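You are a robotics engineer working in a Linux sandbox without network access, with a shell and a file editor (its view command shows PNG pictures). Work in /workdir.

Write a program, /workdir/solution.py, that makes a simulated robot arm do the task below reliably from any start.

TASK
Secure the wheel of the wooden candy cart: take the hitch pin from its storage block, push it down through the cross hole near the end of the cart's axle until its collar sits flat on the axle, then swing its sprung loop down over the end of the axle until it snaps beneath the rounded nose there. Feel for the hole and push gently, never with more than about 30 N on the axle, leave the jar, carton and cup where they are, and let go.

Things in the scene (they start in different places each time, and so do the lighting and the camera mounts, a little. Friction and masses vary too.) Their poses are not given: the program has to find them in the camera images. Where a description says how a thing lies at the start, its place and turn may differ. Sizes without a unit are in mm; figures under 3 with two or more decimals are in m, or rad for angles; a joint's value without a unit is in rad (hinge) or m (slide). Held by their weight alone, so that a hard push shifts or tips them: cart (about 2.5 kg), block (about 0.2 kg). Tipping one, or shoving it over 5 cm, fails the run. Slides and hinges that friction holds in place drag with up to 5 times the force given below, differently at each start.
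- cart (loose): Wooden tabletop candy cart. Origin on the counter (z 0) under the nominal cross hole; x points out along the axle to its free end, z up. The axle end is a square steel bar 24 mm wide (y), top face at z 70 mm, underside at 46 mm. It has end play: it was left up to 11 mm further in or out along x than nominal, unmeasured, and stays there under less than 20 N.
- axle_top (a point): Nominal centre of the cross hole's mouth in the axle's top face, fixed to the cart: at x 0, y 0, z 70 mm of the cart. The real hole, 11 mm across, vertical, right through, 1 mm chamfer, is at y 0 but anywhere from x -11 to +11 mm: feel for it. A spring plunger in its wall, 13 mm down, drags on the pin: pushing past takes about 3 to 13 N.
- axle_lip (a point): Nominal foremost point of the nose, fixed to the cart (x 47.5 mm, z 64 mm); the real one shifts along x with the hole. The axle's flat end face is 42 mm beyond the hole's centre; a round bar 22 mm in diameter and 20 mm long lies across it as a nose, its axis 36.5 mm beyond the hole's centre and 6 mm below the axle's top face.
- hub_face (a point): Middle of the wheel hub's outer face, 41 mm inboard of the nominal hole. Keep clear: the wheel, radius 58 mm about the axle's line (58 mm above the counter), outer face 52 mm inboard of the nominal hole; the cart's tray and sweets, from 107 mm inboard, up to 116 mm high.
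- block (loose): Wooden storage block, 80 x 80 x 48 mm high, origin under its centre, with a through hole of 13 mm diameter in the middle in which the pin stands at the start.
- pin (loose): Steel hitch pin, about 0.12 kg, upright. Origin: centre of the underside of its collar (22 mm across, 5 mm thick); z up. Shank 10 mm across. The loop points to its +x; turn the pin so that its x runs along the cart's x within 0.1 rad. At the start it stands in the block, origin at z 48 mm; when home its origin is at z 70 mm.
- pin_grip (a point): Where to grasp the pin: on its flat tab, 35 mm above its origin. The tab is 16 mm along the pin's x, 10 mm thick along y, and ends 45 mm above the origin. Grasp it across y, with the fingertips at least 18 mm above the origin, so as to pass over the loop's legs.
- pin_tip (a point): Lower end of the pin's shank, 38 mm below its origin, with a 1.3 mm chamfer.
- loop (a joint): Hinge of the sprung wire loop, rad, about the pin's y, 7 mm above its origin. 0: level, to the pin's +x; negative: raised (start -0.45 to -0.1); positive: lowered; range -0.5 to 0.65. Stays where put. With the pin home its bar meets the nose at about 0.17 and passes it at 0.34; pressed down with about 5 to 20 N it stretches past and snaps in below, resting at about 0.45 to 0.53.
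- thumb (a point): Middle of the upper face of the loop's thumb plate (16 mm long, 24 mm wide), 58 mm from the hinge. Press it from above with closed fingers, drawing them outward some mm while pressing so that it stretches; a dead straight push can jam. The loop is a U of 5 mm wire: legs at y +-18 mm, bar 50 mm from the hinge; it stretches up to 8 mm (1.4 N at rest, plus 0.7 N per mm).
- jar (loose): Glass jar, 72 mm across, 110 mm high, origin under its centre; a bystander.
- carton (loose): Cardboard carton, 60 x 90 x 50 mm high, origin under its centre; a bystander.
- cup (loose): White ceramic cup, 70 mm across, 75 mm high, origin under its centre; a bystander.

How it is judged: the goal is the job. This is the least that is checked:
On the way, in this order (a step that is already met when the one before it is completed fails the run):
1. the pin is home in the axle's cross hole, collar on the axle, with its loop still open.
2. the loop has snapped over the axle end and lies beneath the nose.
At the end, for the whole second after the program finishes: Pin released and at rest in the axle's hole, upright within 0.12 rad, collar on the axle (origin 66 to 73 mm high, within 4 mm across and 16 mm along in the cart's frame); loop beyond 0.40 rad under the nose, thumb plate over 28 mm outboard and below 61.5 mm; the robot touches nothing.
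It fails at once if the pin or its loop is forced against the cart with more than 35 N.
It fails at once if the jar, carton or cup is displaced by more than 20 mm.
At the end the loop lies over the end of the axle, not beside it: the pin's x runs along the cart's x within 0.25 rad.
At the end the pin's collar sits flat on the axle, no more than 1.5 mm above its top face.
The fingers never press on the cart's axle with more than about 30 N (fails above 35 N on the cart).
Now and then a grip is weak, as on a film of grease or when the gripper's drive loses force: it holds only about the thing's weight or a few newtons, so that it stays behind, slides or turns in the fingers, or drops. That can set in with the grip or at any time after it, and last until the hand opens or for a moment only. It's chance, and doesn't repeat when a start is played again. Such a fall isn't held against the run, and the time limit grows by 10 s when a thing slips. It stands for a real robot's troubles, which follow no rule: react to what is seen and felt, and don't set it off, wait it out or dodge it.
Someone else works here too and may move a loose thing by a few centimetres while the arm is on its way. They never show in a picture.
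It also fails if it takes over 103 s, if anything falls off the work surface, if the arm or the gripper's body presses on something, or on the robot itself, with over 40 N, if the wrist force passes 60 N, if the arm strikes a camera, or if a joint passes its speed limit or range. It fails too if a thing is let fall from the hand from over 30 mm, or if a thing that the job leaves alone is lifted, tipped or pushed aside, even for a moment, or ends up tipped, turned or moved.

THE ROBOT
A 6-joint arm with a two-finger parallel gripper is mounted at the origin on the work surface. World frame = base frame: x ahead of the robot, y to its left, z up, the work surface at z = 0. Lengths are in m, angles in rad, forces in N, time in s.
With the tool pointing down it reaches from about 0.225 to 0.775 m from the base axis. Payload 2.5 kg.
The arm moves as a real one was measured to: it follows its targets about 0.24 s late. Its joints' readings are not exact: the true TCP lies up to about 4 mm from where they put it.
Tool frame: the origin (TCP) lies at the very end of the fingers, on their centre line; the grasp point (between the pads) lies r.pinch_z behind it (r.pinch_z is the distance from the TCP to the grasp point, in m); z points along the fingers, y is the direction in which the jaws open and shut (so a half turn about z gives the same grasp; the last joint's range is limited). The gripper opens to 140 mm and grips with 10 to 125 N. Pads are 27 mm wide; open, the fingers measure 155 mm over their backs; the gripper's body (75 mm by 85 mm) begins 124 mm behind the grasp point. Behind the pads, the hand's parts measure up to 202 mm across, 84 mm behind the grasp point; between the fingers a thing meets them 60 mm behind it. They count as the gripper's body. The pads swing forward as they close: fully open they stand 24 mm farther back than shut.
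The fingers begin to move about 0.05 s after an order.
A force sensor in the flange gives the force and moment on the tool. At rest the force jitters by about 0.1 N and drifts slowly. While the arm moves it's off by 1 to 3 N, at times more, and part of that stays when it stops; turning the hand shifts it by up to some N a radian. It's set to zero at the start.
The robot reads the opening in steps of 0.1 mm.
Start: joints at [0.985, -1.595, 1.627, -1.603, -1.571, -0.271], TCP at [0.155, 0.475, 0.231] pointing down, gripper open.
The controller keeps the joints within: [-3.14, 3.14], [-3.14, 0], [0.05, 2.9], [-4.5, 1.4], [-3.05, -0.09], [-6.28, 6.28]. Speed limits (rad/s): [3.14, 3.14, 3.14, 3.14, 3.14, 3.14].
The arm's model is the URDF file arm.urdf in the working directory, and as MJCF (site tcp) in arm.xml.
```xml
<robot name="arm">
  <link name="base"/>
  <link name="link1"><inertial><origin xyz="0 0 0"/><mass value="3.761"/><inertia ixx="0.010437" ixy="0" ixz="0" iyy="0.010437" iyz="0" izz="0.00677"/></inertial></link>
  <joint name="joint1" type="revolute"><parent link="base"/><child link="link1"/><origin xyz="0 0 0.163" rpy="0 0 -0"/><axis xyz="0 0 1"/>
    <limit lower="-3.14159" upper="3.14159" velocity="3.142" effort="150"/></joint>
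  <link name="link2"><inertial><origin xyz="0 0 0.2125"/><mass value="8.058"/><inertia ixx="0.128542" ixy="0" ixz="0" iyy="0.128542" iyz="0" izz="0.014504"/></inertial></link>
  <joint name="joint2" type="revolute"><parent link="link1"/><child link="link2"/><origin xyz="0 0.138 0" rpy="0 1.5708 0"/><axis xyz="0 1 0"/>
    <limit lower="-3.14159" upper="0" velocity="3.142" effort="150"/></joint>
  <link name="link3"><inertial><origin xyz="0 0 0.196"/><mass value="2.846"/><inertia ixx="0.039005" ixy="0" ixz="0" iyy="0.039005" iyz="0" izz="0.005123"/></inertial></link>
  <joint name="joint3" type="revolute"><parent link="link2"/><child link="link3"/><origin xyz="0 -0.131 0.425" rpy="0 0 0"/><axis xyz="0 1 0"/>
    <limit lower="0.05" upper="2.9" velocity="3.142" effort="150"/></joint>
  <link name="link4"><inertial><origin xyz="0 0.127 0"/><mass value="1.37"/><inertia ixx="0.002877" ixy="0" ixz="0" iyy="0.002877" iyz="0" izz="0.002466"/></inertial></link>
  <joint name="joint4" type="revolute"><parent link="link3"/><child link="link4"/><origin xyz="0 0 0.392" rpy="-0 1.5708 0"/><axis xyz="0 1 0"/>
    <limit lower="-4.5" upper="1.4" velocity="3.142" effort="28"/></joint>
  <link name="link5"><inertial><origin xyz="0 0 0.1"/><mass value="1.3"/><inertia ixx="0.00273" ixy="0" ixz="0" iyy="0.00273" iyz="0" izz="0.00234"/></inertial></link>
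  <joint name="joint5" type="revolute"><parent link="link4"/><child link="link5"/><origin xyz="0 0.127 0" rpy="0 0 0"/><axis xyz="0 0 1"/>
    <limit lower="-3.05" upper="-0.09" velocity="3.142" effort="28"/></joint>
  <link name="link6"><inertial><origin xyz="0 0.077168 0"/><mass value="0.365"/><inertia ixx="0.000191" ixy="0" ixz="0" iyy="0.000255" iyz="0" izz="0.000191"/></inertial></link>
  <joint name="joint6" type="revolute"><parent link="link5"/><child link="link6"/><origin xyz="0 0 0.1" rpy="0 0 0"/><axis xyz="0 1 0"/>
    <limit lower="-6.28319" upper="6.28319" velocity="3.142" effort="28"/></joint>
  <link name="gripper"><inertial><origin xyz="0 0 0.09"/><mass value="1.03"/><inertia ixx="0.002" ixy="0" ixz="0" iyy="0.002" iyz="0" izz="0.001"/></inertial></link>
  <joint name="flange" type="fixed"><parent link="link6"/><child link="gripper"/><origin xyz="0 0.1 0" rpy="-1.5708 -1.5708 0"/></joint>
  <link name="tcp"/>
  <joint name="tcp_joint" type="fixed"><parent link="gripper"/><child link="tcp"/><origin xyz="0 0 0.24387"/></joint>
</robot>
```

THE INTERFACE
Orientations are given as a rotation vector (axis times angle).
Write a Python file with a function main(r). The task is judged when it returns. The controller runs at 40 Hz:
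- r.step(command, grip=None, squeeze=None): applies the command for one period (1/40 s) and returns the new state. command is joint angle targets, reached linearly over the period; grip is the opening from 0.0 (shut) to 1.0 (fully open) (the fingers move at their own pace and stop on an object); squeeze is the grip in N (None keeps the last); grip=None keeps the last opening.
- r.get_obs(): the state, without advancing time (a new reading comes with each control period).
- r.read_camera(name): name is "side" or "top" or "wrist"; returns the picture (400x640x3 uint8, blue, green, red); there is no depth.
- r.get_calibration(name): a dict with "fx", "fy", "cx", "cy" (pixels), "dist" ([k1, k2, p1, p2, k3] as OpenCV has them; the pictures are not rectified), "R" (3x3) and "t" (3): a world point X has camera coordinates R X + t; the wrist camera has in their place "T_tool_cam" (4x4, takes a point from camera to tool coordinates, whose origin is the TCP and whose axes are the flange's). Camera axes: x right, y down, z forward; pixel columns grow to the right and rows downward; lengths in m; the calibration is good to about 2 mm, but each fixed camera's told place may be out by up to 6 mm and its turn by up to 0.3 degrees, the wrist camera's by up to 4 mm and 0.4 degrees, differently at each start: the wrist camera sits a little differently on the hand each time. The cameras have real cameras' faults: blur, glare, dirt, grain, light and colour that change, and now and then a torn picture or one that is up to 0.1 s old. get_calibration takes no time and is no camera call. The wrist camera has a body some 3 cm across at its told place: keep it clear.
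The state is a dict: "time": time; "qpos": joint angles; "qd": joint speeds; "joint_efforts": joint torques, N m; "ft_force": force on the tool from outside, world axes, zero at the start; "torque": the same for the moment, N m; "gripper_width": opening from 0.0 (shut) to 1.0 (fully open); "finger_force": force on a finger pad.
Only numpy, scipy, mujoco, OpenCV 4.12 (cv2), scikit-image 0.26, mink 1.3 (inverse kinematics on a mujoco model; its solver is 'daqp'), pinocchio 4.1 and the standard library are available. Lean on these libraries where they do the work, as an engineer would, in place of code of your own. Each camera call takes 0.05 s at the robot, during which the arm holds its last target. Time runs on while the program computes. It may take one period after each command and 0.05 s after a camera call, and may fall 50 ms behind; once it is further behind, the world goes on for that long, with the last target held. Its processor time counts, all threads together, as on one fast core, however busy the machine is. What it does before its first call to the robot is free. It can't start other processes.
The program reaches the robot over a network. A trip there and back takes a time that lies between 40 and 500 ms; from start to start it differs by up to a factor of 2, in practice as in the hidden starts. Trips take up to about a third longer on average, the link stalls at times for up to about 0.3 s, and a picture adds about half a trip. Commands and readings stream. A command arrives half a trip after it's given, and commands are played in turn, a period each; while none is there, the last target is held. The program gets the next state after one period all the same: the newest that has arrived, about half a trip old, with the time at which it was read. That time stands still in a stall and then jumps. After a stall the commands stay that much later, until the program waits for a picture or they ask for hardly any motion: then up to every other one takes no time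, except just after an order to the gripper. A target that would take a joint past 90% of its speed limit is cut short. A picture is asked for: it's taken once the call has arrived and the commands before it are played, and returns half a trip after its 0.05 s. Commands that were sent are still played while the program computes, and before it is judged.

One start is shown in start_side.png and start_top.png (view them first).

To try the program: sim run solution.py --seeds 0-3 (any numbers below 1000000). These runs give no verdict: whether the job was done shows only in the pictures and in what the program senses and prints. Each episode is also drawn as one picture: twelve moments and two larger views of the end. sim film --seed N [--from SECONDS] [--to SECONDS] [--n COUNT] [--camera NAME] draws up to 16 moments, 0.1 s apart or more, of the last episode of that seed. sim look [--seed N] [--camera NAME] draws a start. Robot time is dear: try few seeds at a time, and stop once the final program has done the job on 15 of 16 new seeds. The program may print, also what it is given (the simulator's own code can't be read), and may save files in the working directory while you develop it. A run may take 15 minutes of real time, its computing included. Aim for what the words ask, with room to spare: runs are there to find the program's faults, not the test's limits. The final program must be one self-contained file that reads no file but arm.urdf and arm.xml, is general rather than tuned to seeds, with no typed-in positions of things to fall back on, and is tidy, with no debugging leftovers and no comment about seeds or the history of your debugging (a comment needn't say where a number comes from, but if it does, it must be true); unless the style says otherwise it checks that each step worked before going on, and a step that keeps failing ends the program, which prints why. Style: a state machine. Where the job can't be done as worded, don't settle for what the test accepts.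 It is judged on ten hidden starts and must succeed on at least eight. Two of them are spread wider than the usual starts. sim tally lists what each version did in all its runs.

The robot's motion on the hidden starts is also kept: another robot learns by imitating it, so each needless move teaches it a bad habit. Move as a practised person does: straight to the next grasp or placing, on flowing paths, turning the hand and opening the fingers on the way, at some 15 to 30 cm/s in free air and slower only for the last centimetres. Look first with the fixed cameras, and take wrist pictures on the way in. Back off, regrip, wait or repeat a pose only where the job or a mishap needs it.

```bash
cd /workdir; ls -la; cat arm.xml; sim --help; nproc
```

View /workdir/start_side.png

View /workdir/start_top.png

```text
total 644
drwxr-xr-x  3 agent agent   4096 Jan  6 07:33 .
drwxr-xr-x 23 root  root    4096 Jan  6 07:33 ..
-rw-r--r--  1 agent agent   2854 Jan  1  1970 arm.urdf
-rw-r--r--  1 agent agent   1910 Jan  1  1970 arm.xml
drwxr-xr-x  2 agent agent   4096 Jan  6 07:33 pics
-rw-r--r--  1 agent agent 375900 Jan  1  1970 start_side.png
-rw-r--r--  1 agent agent 260965 Jan  1  1970 start_top.png
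<mujoco model="arm">
  <compiler angle="radian" eulerseq="XYZ"/>
  <worldbody>
    <body name="link1" pos="0 0 0.163" euler="0 0 -0">
      <joint name="joint1" axis="0 0 1" range="-3.14159 3.14159" armature="2.92"/>
      <inertial pos="0 0 0" mass="3.761" fullinertia="0.010437 0.010437 0.00677 0 0 0"/>
      <body name="link2" pos="0 0.138 0" euler="0 1.5708 0">
        <joint name="joint2" axis="0 1 0" range="-3.14159 0" armature="2.93"/>
        <inertial pos="0 0 0.2125" mass="8.058" fullinertia="0.128542 0.128542 0.014504 0 0 0"/>
        <body name="link3" pos="0 -0.131 0.425" euler="0 0 0">
          <joint name="joint3" axis="0 1 0" range="0.05 2.9" armature="2.59"/>
          <inertial pos="0 0 0.196" mass="2.846" fullinertia="0.039005 0.039005 0.005123 0 0 0"/>
          <body name="link4" pos="0 0 0.392" euler="-0 1.5708 0">
            <joint name="joint4" axis="0 1 0" range="-4.5 1.4" armature="0.304"/>
            <inertial pos="0 0.127 0" mass="1.37" fullinertia="0.002877 0.002877 0.002466 0 0 0"/>
            <body name="link5" pos="0 0.127 0" euler="0 0 0">
              <joint name="joint5" axis="0 0 1" range="-3.05 -0.09" armature="0.299"/>
              <inertial pos="0 0 0.1" mass="1.3" fullinertia="0.00273 0.00273 0.00234 0 0 0"/>
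              <body name="link6" pos="0 0 0.1" euler="0 0 0">
                <joint name="joint6" axis="0 1 0" range="-6.28319 6.28319" armature="0.292"/>
                <inertial pos="0 0.077168 0" mass="0.365" fullinertia="0.000191 0.000255 0.000191 0 0 0"/>
                <body name="gripper" pos="0 0.1 0" euler="-1.5708 -1.5708 0">
                  <inertial pos="0 0 0.090" mass="1.03" diaginertia="0.002 0.002 0.001"/>
                  <site name="tcp" pos="0 0 0.24387"/>
                </body>
              </body>
            </body>
          </body>
        </body>
      </body>
    </body>
  </worldbody>
</mujoco>usage: sim [-h] {run,look,film,tally} ...

positional arguments:
  {run,look,film,tally}

options:
  -h, --help            show this help message and exit
4
```

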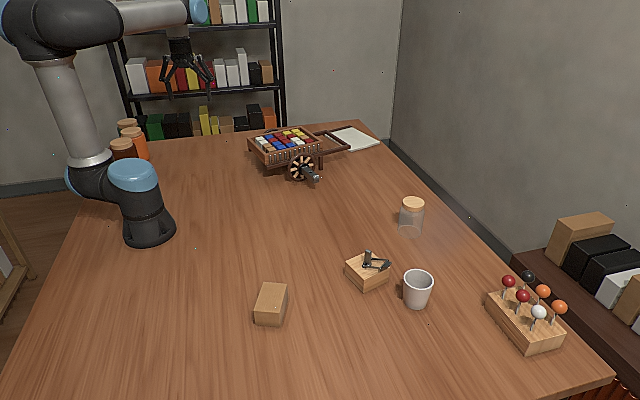

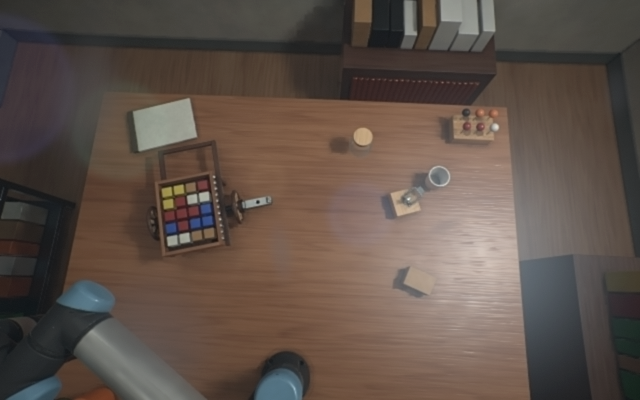

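```bash
cd /workdir; sim run -h; sim look -h; sim film -h; for s in 1 2 3 4 5 6; do sim look --seed $s; done; ls pics; python -V
```

```text
usage: sim run [-h] [--seeds SEEDS] [--film] program

positional arguments:
  program

options:
  -h, --help     show this help message and exit
  --seeds SEEDS
  --film
usage: sim look [-h] [--seed SEED] [--camera CAMERA]

options:
  -h, --help       show this help message and exit
  --seed SEED
  --camera CAMERA
usage: sim film [-h] [--seed SEED] [--from START] [--to STOP] [--n N]
                [--camera CAMERA]

options:
  -h, --help       show this help message and exit
  --seed SEED
  --from START
  --to STOP
  --n N
  --camera CAMERA
picture: /workdir/pics/look_1.png
picture: /workdir/pics/look_2.png
picture: /workdir/pics/look_3.png
picture: /workdir/pics/look_4.png
picture: /workdir/pics/look_5.png
picture: /workdir/pics/look_6.png
look_1.png
look_2.png
look_3.png
look_4.png
look_5.png
look_6.png
Python 3.13.15
```

```bash
cd /workdir; python -c "
import cv2
print(cv2.imread('pics/look_1.png').shape)"; sim look --seed 1 --camera wrist; ls pics
```

View /workdir/pics/look_2.png

```text
(400, 640, 3)
picture: /workdir/pics/look_7.png
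look_1.png
look_2.png
look_3.png
look_4.png
look_5.png
look_6.png
look_7.png
```

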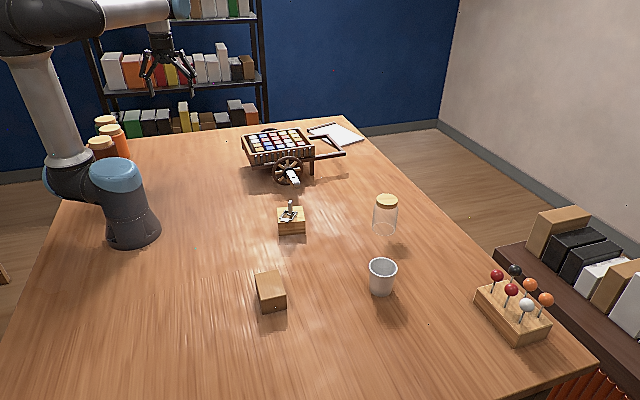

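```bash
cd /workdir; mkdir -p d; cat > cap.py <<'E'
import numpy as np, cv2, pickle, time, os
def main(r):
    o=r.get_obs(); print(o, r.pinch_z, [a for a in dir(r) if not a.startswith('_')])
    D={'obs':o}
    for n in ('top','side','wrist'):
        t=r.get_obs()['time']
        D[n]=r.read_camera(n); D['c'+n]=r.get_calibration(n); print(n,t,r.get_obs()['time'],D['c'+n])
    k=len(os.listdir('/workdir/d'))
    pickle.dump(D,open(f'/workdir/d/s{k}_{int(time.time()*1000)%100000}.pkl','wb'))
E
sim run cap.py --seeds 0-1; ls d pics
```

```bash
cd /workdir; for s in 1 2 3 4 5 6 7 8 9 10 11 12; do sim look --seed $s --camera top; done; ls pics
```

```text
seed 0: ran (2.03 s)
  peaks (forces smoothed over 0.04 s; joint_speed as a share of its limit): {'wrist_N': 0.02, 'joint_speed': 0.0}
  printed:
    {'time': 0.0, 'qpos': array([ 0.984696, -1.5945  ,  1.6272  , -1.6035  , -1.5708  , -0.271308]), 'qd': array([ 5.52792059e-04, -5.56747852e-05, -1.00880921e-03, -2.00821721e-05,
           -1.25888407e-03, -4.39983266e-04]), 'joint_efforts': array([ 1.25539943e-02, -2.26449558e+01, -2.37068200e+01, -2.65412686e+00,
           -9.43535317e-04,  6.33207229e-03]), 'ft_force': array([0., 0., 0.]), 'torque': array([-4.97363228e-05, -6.99805952e-04,  4.23319898e-04]), 'finger_force': 0.0, 'gripper_width': 0.9998357142857142} 0.0188 ['MotionError', 'get_calibration', 'get_obs', 'pinch_z', 'read_camera', 'step']
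    top 0.0 0.175 {'fx': 366.47777777777776, 'fy': 366.47777777777776, 'cx': 319.5, 'cy': 199.5, 'dist': array([-0.05,  0.06,  0.  ,  0.  ,  0.  ]), 'R': array([[-0.02487205, -0.99968804, -0.00227958],
           [-0.97609814,  0.02477748, -0.21591318],
           [ 0.21590231, -0.00314511, -0.9764099 ]]), 't': array([-0.07670879,  0.54573382,  1.10103156])}
    side 0.175 0.4333 {'fx': 381.5944444444445, 'fy': 381.5944444444445, 'cx': 319.5, 'cy': 199.5, 'dist': array([0., 0., 0., 0., 0.]), 'R': array([[ 0.95607898, -0.29300746,  0.00772053],
           [-0.14397595, -0.49240889, -0.85837312],
           [ 0.25531138,  0.81956093, -0.51296782]]), 't': array([-0.54477572,  0.09990911,  1.13307356])}
    wrist 0.4333 0.675 {'fx': 489.59, 'fy': 489.59, 'cx': 316.41, 'cy': 177.19, 'dist': array([0., 0., 0., 0., 0.]), 'T_tool_cam': array([[-1.26938660e-03, -9.80070759e-01, -1.98644648e-01,
             6.55447624e-02],
           [ 9.99998904e-01, -1.09259612e-03, -9.99592463e-04,
            -1.70842940e-02],
           [ 7.62632972e-04, -1.98645699e-01,  9.80071071e-01,
            -2.24318049e-01],
           [ 0.00000000e+00,  0.00000000e+00,  0.00000000e+00,
             1.00000000e+00]])}
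seed 1: ran (1.94 s)
  peaks (forces smoothed over 0.04 s; joint_speed as a share of its limit): {'wrist_N': 0.02, 'joint_speed': 0.0}
  printed:
    {'time': 0.0, 'qpos': array([ 0.984696, -1.5945  ,  1.6272  , -1.6035  , -1.5708  , -0.271296]), 'qd': array([-8.88369367e-05,  3.96628908e-04, -8.71960803e-04,  3.27463775e-04,
            5.26569143e-04,  3.69605178e-04]), 'joint_efforts': array([ 1.59668532e-02, -2.26655933e+01, -2.36990306e+01, -2.65178963e+00,
            1.64476340e-02,  1.46926431e-02]), 'ft_force': array([0., 0., 0.]), 'torque': array([0.00811115, 0.00540712, 0.00305637]), 'finger_force': 0.0, 'gripper_width': 0.9998357142857142} 0.0188 ['MotionError', 'get_calibration', 'get_obs', 'pinch_z', 'read_camera', 'step']
    top 0.0 0.1417 {'fx': 366.47777777777776, 'fy': 366.47777777777776, 'cx': 319.5, 'cy': 199.5, 'dist': array([-0.05,  0.06,  0.  ,  0.  ,  0.  ]), 'R': array([[-3.96844912e-02, -9.99175323e-01, -8.59152112e-03],
           [-9.74102215e-01,  4.06012710e-02, -2.22432938e-01],
           [ 2.22598329e-01, -4.58118202e-04, -9.74910136e-01]]), 't': array([-0.05509298,  0.54079228,  1.12277983])}
    side 0.1417 0.375 {'fx': 381.5944444444445, 'fy': 381.5944444444445, 'cx': 319.5, 'cy': 199.5, 'dist': array([0., 0., 0., 0., 0.]), 'R': array([[ 0.95046732, -0.30995563, -0.02322445],
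           [-0.18160446, -0.49313527, -0.85078636],
           [ 0.25225323,  0.81286229, -0.52499829]]), 't': array([-0.53457677,  0.12358814,  1.13135132])}
    wrist 0.375 0.6 {'fx': 489.59, 'fy': 489.59, 'cx': 316.41, 'cy': 177.19, 'dist': array([0., 0., 0., 0., 0.]), 'T_tool_cam': array([[-1.26938660e-03, -9.80070759e-01, -1.98644648e-01,
             6.55447355e-02],
           [ 9.99998904e-01, -1.09259612e-03, -9.99592463e-04,
            -1.70823958e-02],
           [ 7.62632972e-04, -1.98645699e-01,  9.80071071e-01,
            -2.24314707e-01],
           [ 0.00000000e+00,  0.00000000e+00,  0.00000000e+00,
             1.00000000e+00]])}
2 run
d:
s0_38417.pkl
s1_39235.pkl

pics:
look_1.png
look_2.png
look_3.png
look_4.png
look_5.png
look_6.png
look_7.png
```

```text
picture: /workdir/pics/look_8.png
picture: /workdir/pics/look_9.png
picture: /workdir/pics/look_10.png
picture: /workdir/pics/look_11.png
picture: /workdir/pics/look_12.png
picture: /workdir/pics/look_13.png
picture: /workdir/pics/look_14.png
picture: /workdir/pics/look_15.png
picture: /workdir/pics/look_16.png
picture: /workdir/pics/look_17.png
picture: /workdir/pics/look_18.png
picture: /workdir/pics/look_19.png
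look_1.png
look_10.png
look_11.png
look_12.png
look_13.png
look_14.png
look_15.png
look_16.png
look_17.png
look_18.png
look_19.png
look_2.png
look_3.png
look_4.png
look_5.png
look_6.png
look_7.png
look_8.png
look_9.png
```

```bash
cd /workdir; python -c "
import cv2,numpy as np
I=[cv2.imread(f'pics/look_{i}.png') for i in range(8,20)]
cv2.imwrite('m.png',np.vstack([np.hstack(I[i:i+3]) for i in range(0,12,3)]))"
```

View /workdir/m.png

View /workdir/pics/look_7.png

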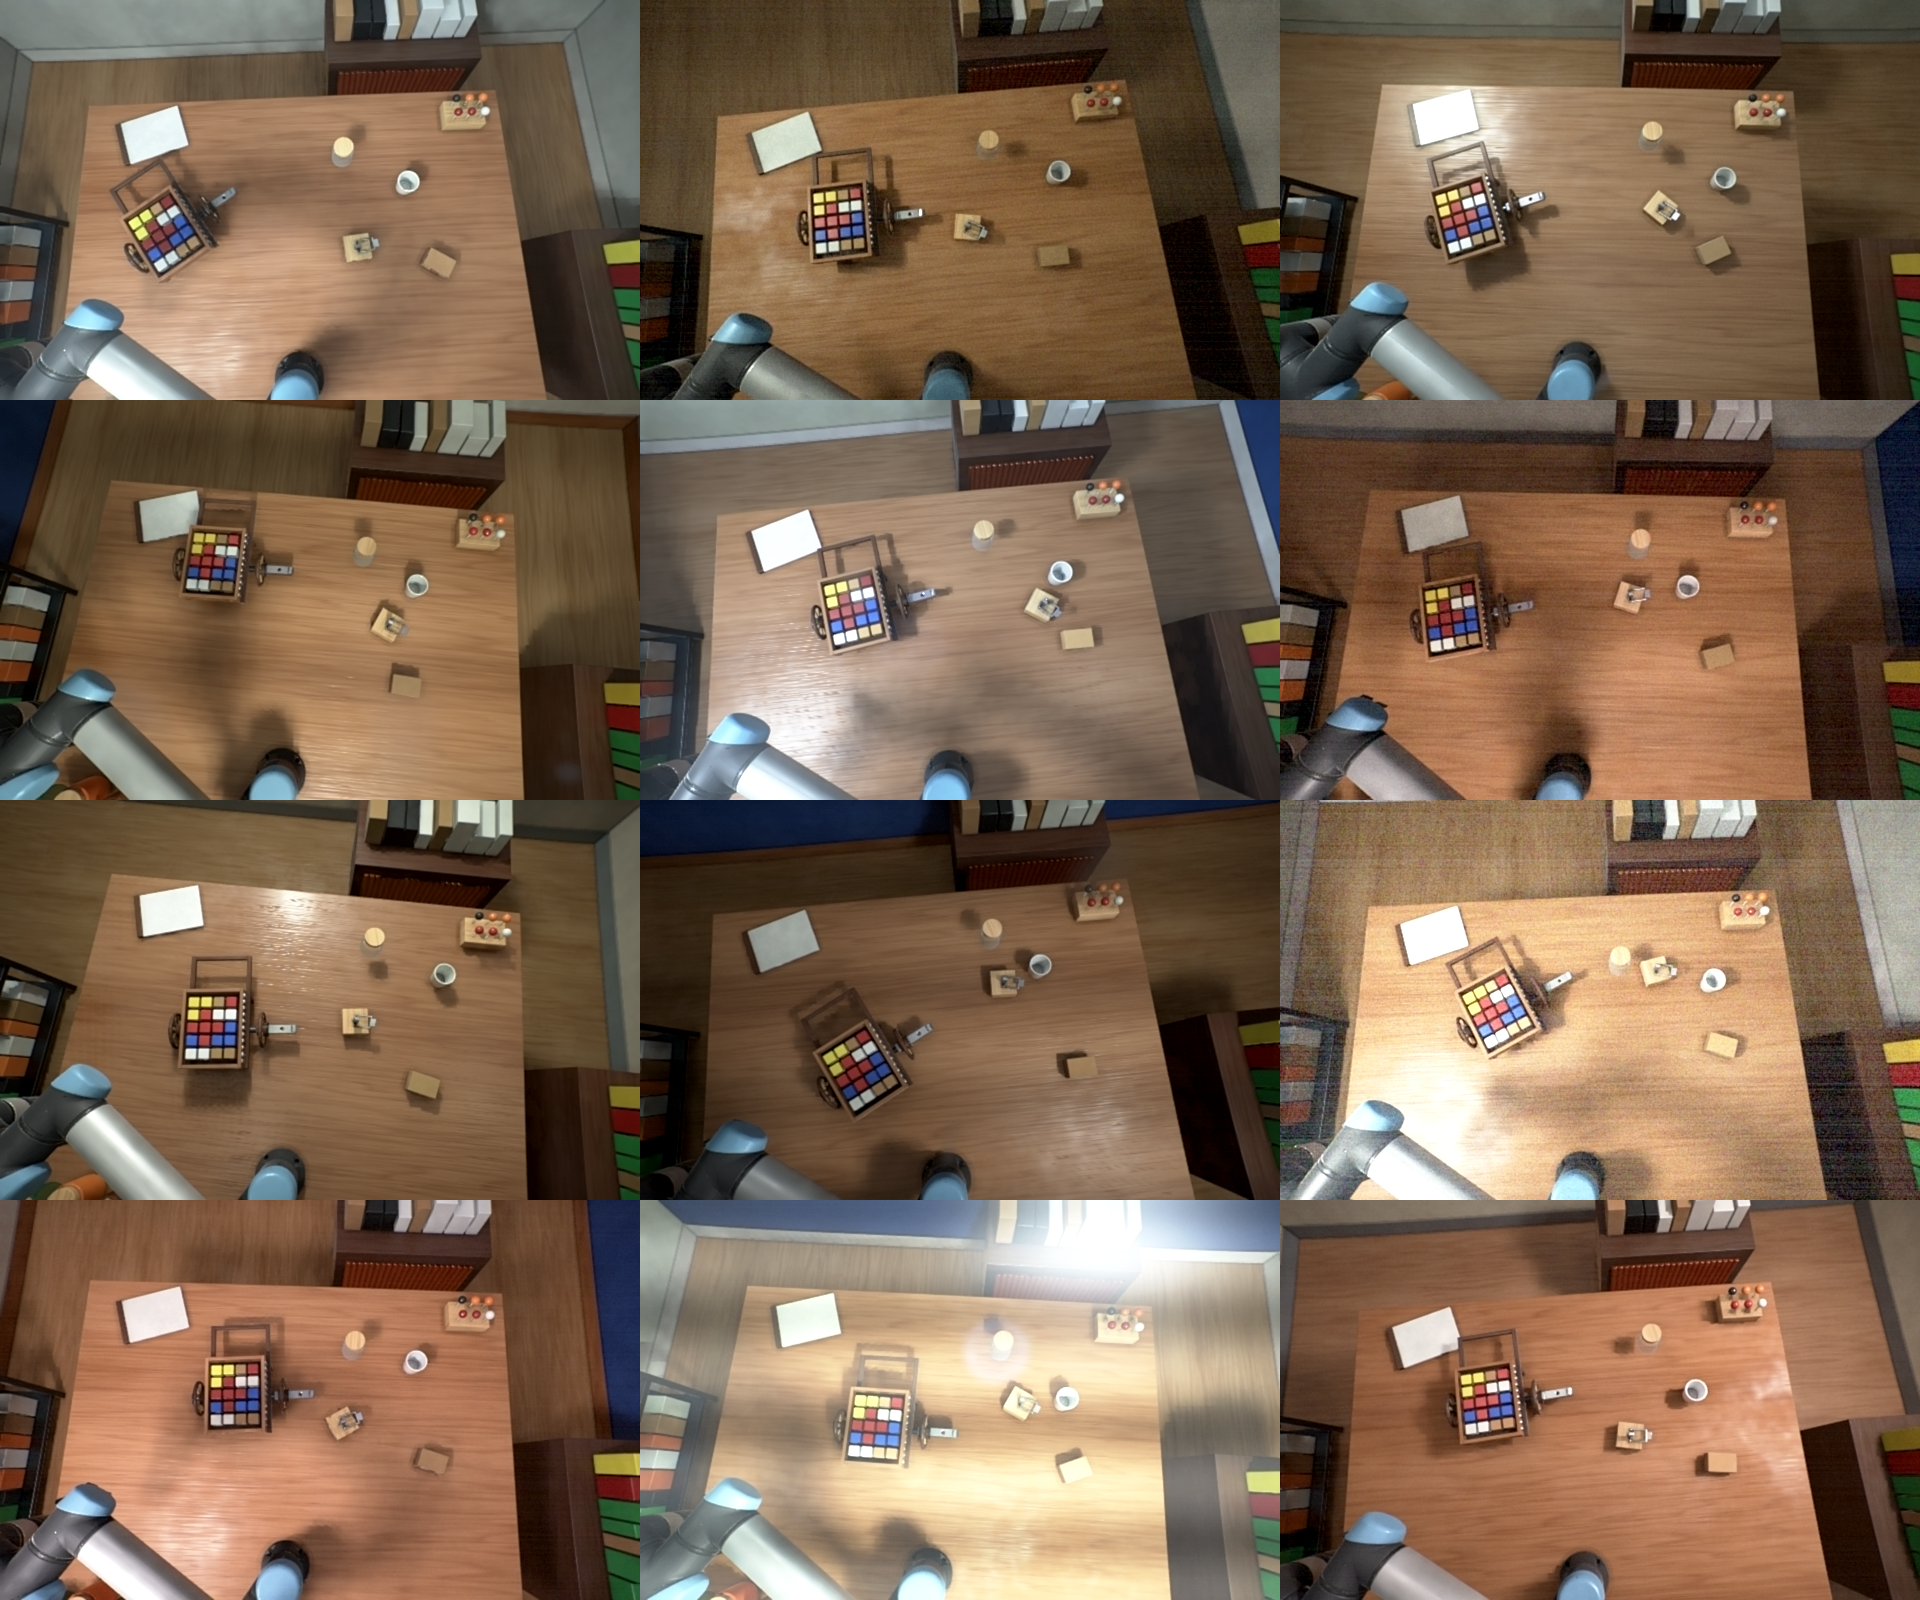

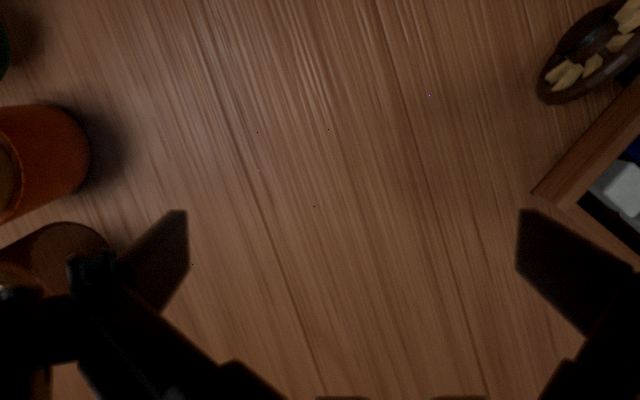

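```bash
cd /workdir; cat > u.py <<'E'
import numpy as np, cv2, pickle, glob
def proj(c,X):
    X=np.asarray(X,float); P=X@c['R'].T+c['t']; x=P[...,:2]/P[...,2:]; r2=(x**2).sum(-1,keepdims=True)
    x=x*(1+c['dist'][0]*r2+c['dist'][1]*r2**2)
    return x*[c['fx'],c['fy']]+[c['cx'],c['cy']]
def ortho(im,c,z,x0,x1,y0,y1,s):
    xs=np.arange(x1,x0,-s); ys=np.arange(y1,y0,-s)
    X,Y=np.meshgrid(xs,ys,indexing='ij'); uv=proj(c,np.stack([X,Y,X*0+z],-1)).astype(np.float32)
    return cv2.remap(im,uv[...,0],uv[...,1],cv2.INTER_CUBIC)
E
python -c "
from u import *
O=[]
for f in sorted(glob.glob('d/*')):
    D=pickle.load(open(f,'rb'))
    O.append(np.hstack([ortho(D[n],D['c'+n],.06,.2,.8,-.4,.6,.001) for n in('top','side')]))
    for n in ('top','side'): print(-D['c'+n]['R'].T@D['c'+n]['t'])
cv2.imwrite('m.png',np.vstack(O))"; pip list 2>/dev/null
```

View /workdir/m.png

```text
[ 0.27467171 -0.07649003  1.21442612]
[ 0.24515489 -1.02438223  0.68668936]
[ 0.2930666  -0.0867439   1.19271438]
[ 0.24594655 -1.03905003  0.67119552]
```

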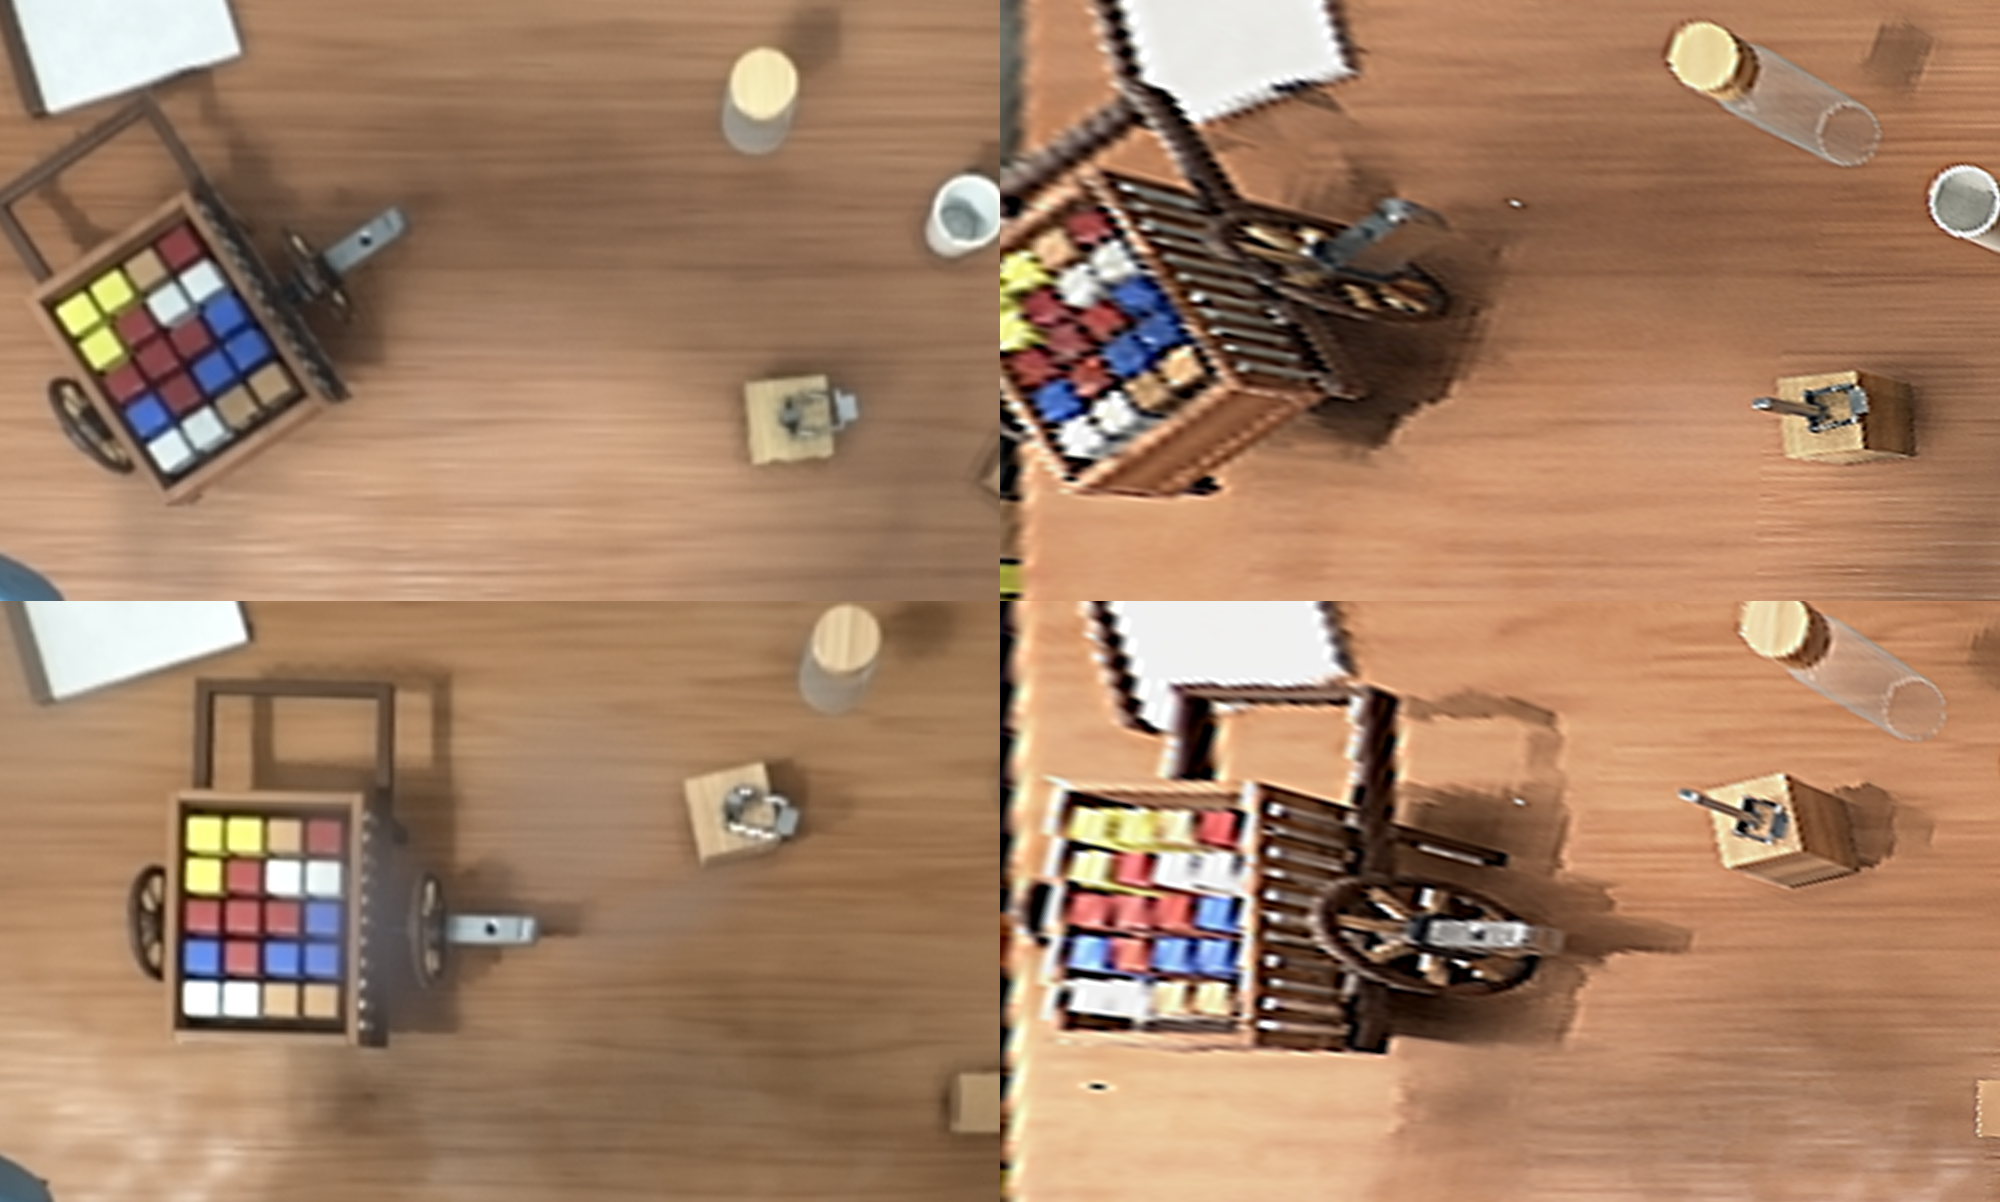

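```bash
cd /workdir; mv d/s0_* d/a1.pkl; mv d/s1_* d/a0.pkl; mkdir -p e; cat > ex.py <<'E'
import numpy as np, cv2, pickle, time, os, mujoco
from scipy.spatial.transform import Rotation as Ro
M=mujoco.MjModel.from_xml_path('arm.xml'); Dd=mujoco.MjData(M)
def fk(q):
    Dd.qpos[:]=q; mujoco.mj_kinematics(M,Dd); T=np.eye(4); T[:3,:3]=Dd.site_xmat[0].reshape(3,3); T[:3,3]=Dd.site_xpos[0]; return T
def ik(p,q):
    c,s=np.cos(p[3]),np.sin(p[3]); R=np.array([[c,s,0],[s,-c,0],[0,0,-1]])
    for i in range(4):
        T=fk(q); mujoco.mj_comPos(M,Dd); J=np.zeros((6,6)); mujoco.mj_jacSite(M,Dd,J[:3],J[3:],0)
        q=q+np.linalg.solve(J,np.r_[p[:3]-T[:3,3],Ro.from_matrix(R@T[:3,:3].T).as_rotvec()])
    return q
def main(r):
    o=r.get_obs(); S=dict(q=o['qpos'].copy()); T=fk(S['q']); S['p']=np.r_[T[:3,3],np.arctan2(T[1,0],T[0,0])]
    print(S['p']); L=[]; P=[]
    def step(p,**k):
        S['p']=np.array(p); S['q']=ik(S['p'],S['q']); o=r.step(S['q'],**k); L.append((S['p'],fk(o['qpos'])[:3,3],o)); return o
    def mv(p,T,**k):
        a=S['p'].copy(); n=int(T*40)
        for i in range(1,n+1):
            s=i/n; step(a+(np.array(p)-a)*s**3*(10-15*s+6*s*s),**k)
    def wait(T,**k): mv(S['p'],T,**k)
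    def pic(n):
        im=r.read_camera('wrist'); P.append((n,im,fk(r.get_obs()['qpos']),r.get_calibration('wrist')))
    seed=0 if r.get_calibration('top')['t'][0]<-.07 else 1
    pin,hole=[((.588,-.142,-1.78),(.471,.109,-1.57)),((.385,-.19,-1.45),(.559,.234,-1.01))][seed]
    mv([*pin[:2],.17,pin[2]],3,grip=.35); wait(.5); pic('h170')
    mv([*pin[:2],.115,pin[2]],.8); wait(.5); pic('h115')
    mv([*pin[:2],.073,pin[2]],.8); wait(.5); pic('h73')
    wait(1,grip=0,squeeze=40); pic('grip')
    mv([*pin[:2],.19,pin[2]],1.5); wait(.3); pic('lift')
    mv([*hole[:2],.19,hole[2]],2); wait(.5); pic('o190')
    mv([*hole[:2],.15,hole[2]],1); wait(.5); pic('o150')
    x=np.array(hole[:2])+.018*np.array([np.cos(hole[2]),np.sin(hole[2])])
    mv([*x,.139,hole[2]],1); wait(.8); pic('o139')
    f0=L[-1][2]['ft_force'].copy()
    for i in range(500):
        o=step(S['p']-[0,0,.00005,0])
        if o['ft_force'][2]-f0[2]>5: break
    wait(1.5); pic('touch')
    mv([*x,.15,hole[2]],1)
    pickle.dump((L,P),open(f'/workdir/e/x{seed}.pkl','wb'))
E
sim run ex.py --seeds 0-1; python -c "
from u import *
for s in (0,1):
    L,P=pickle.load(open(f'e/x{s}.pkl','rb'))
    I=[p[1] for p in P]
    cv2.imwrite(f'm{s}.png',np.vstack([np.hstack(I[i:i+3]) for i in range(0,9,3)]))
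import matplotlib"
```

View /workdir/m0.png

View /workdir/m1.png

```text
seed 0: ran (24.64 s)
  peaks (forces smoothed over 0.04 s; joint_speed as a share of its limit): {'wrist_N': 10.82, 'joint_speed': 0.35}
  printed:
    [0.15481186 0.47543745 0.23119272 1.25600767]
seed 1: ran (24.03 s)
  peaks (forces smoothed over 0.04 s; joint_speed as a share of its limit): {'wrist_N': 8.7, 'joint_speed': 0.45}
  printed:
    [0.15481186 0.47543745 0.23119272 1.25599567]
seed 0 drawn, picture: /workdir/pics/film_4_0.png
seed 1 drawn, picture: /workdir/pics/film_4_1.png
2 run
Traceback (most recent call last):
  File "<string>", line 7, in <module>
    import matplotlib
ModuleNotFoundError: No module named 'matplotlib'
```

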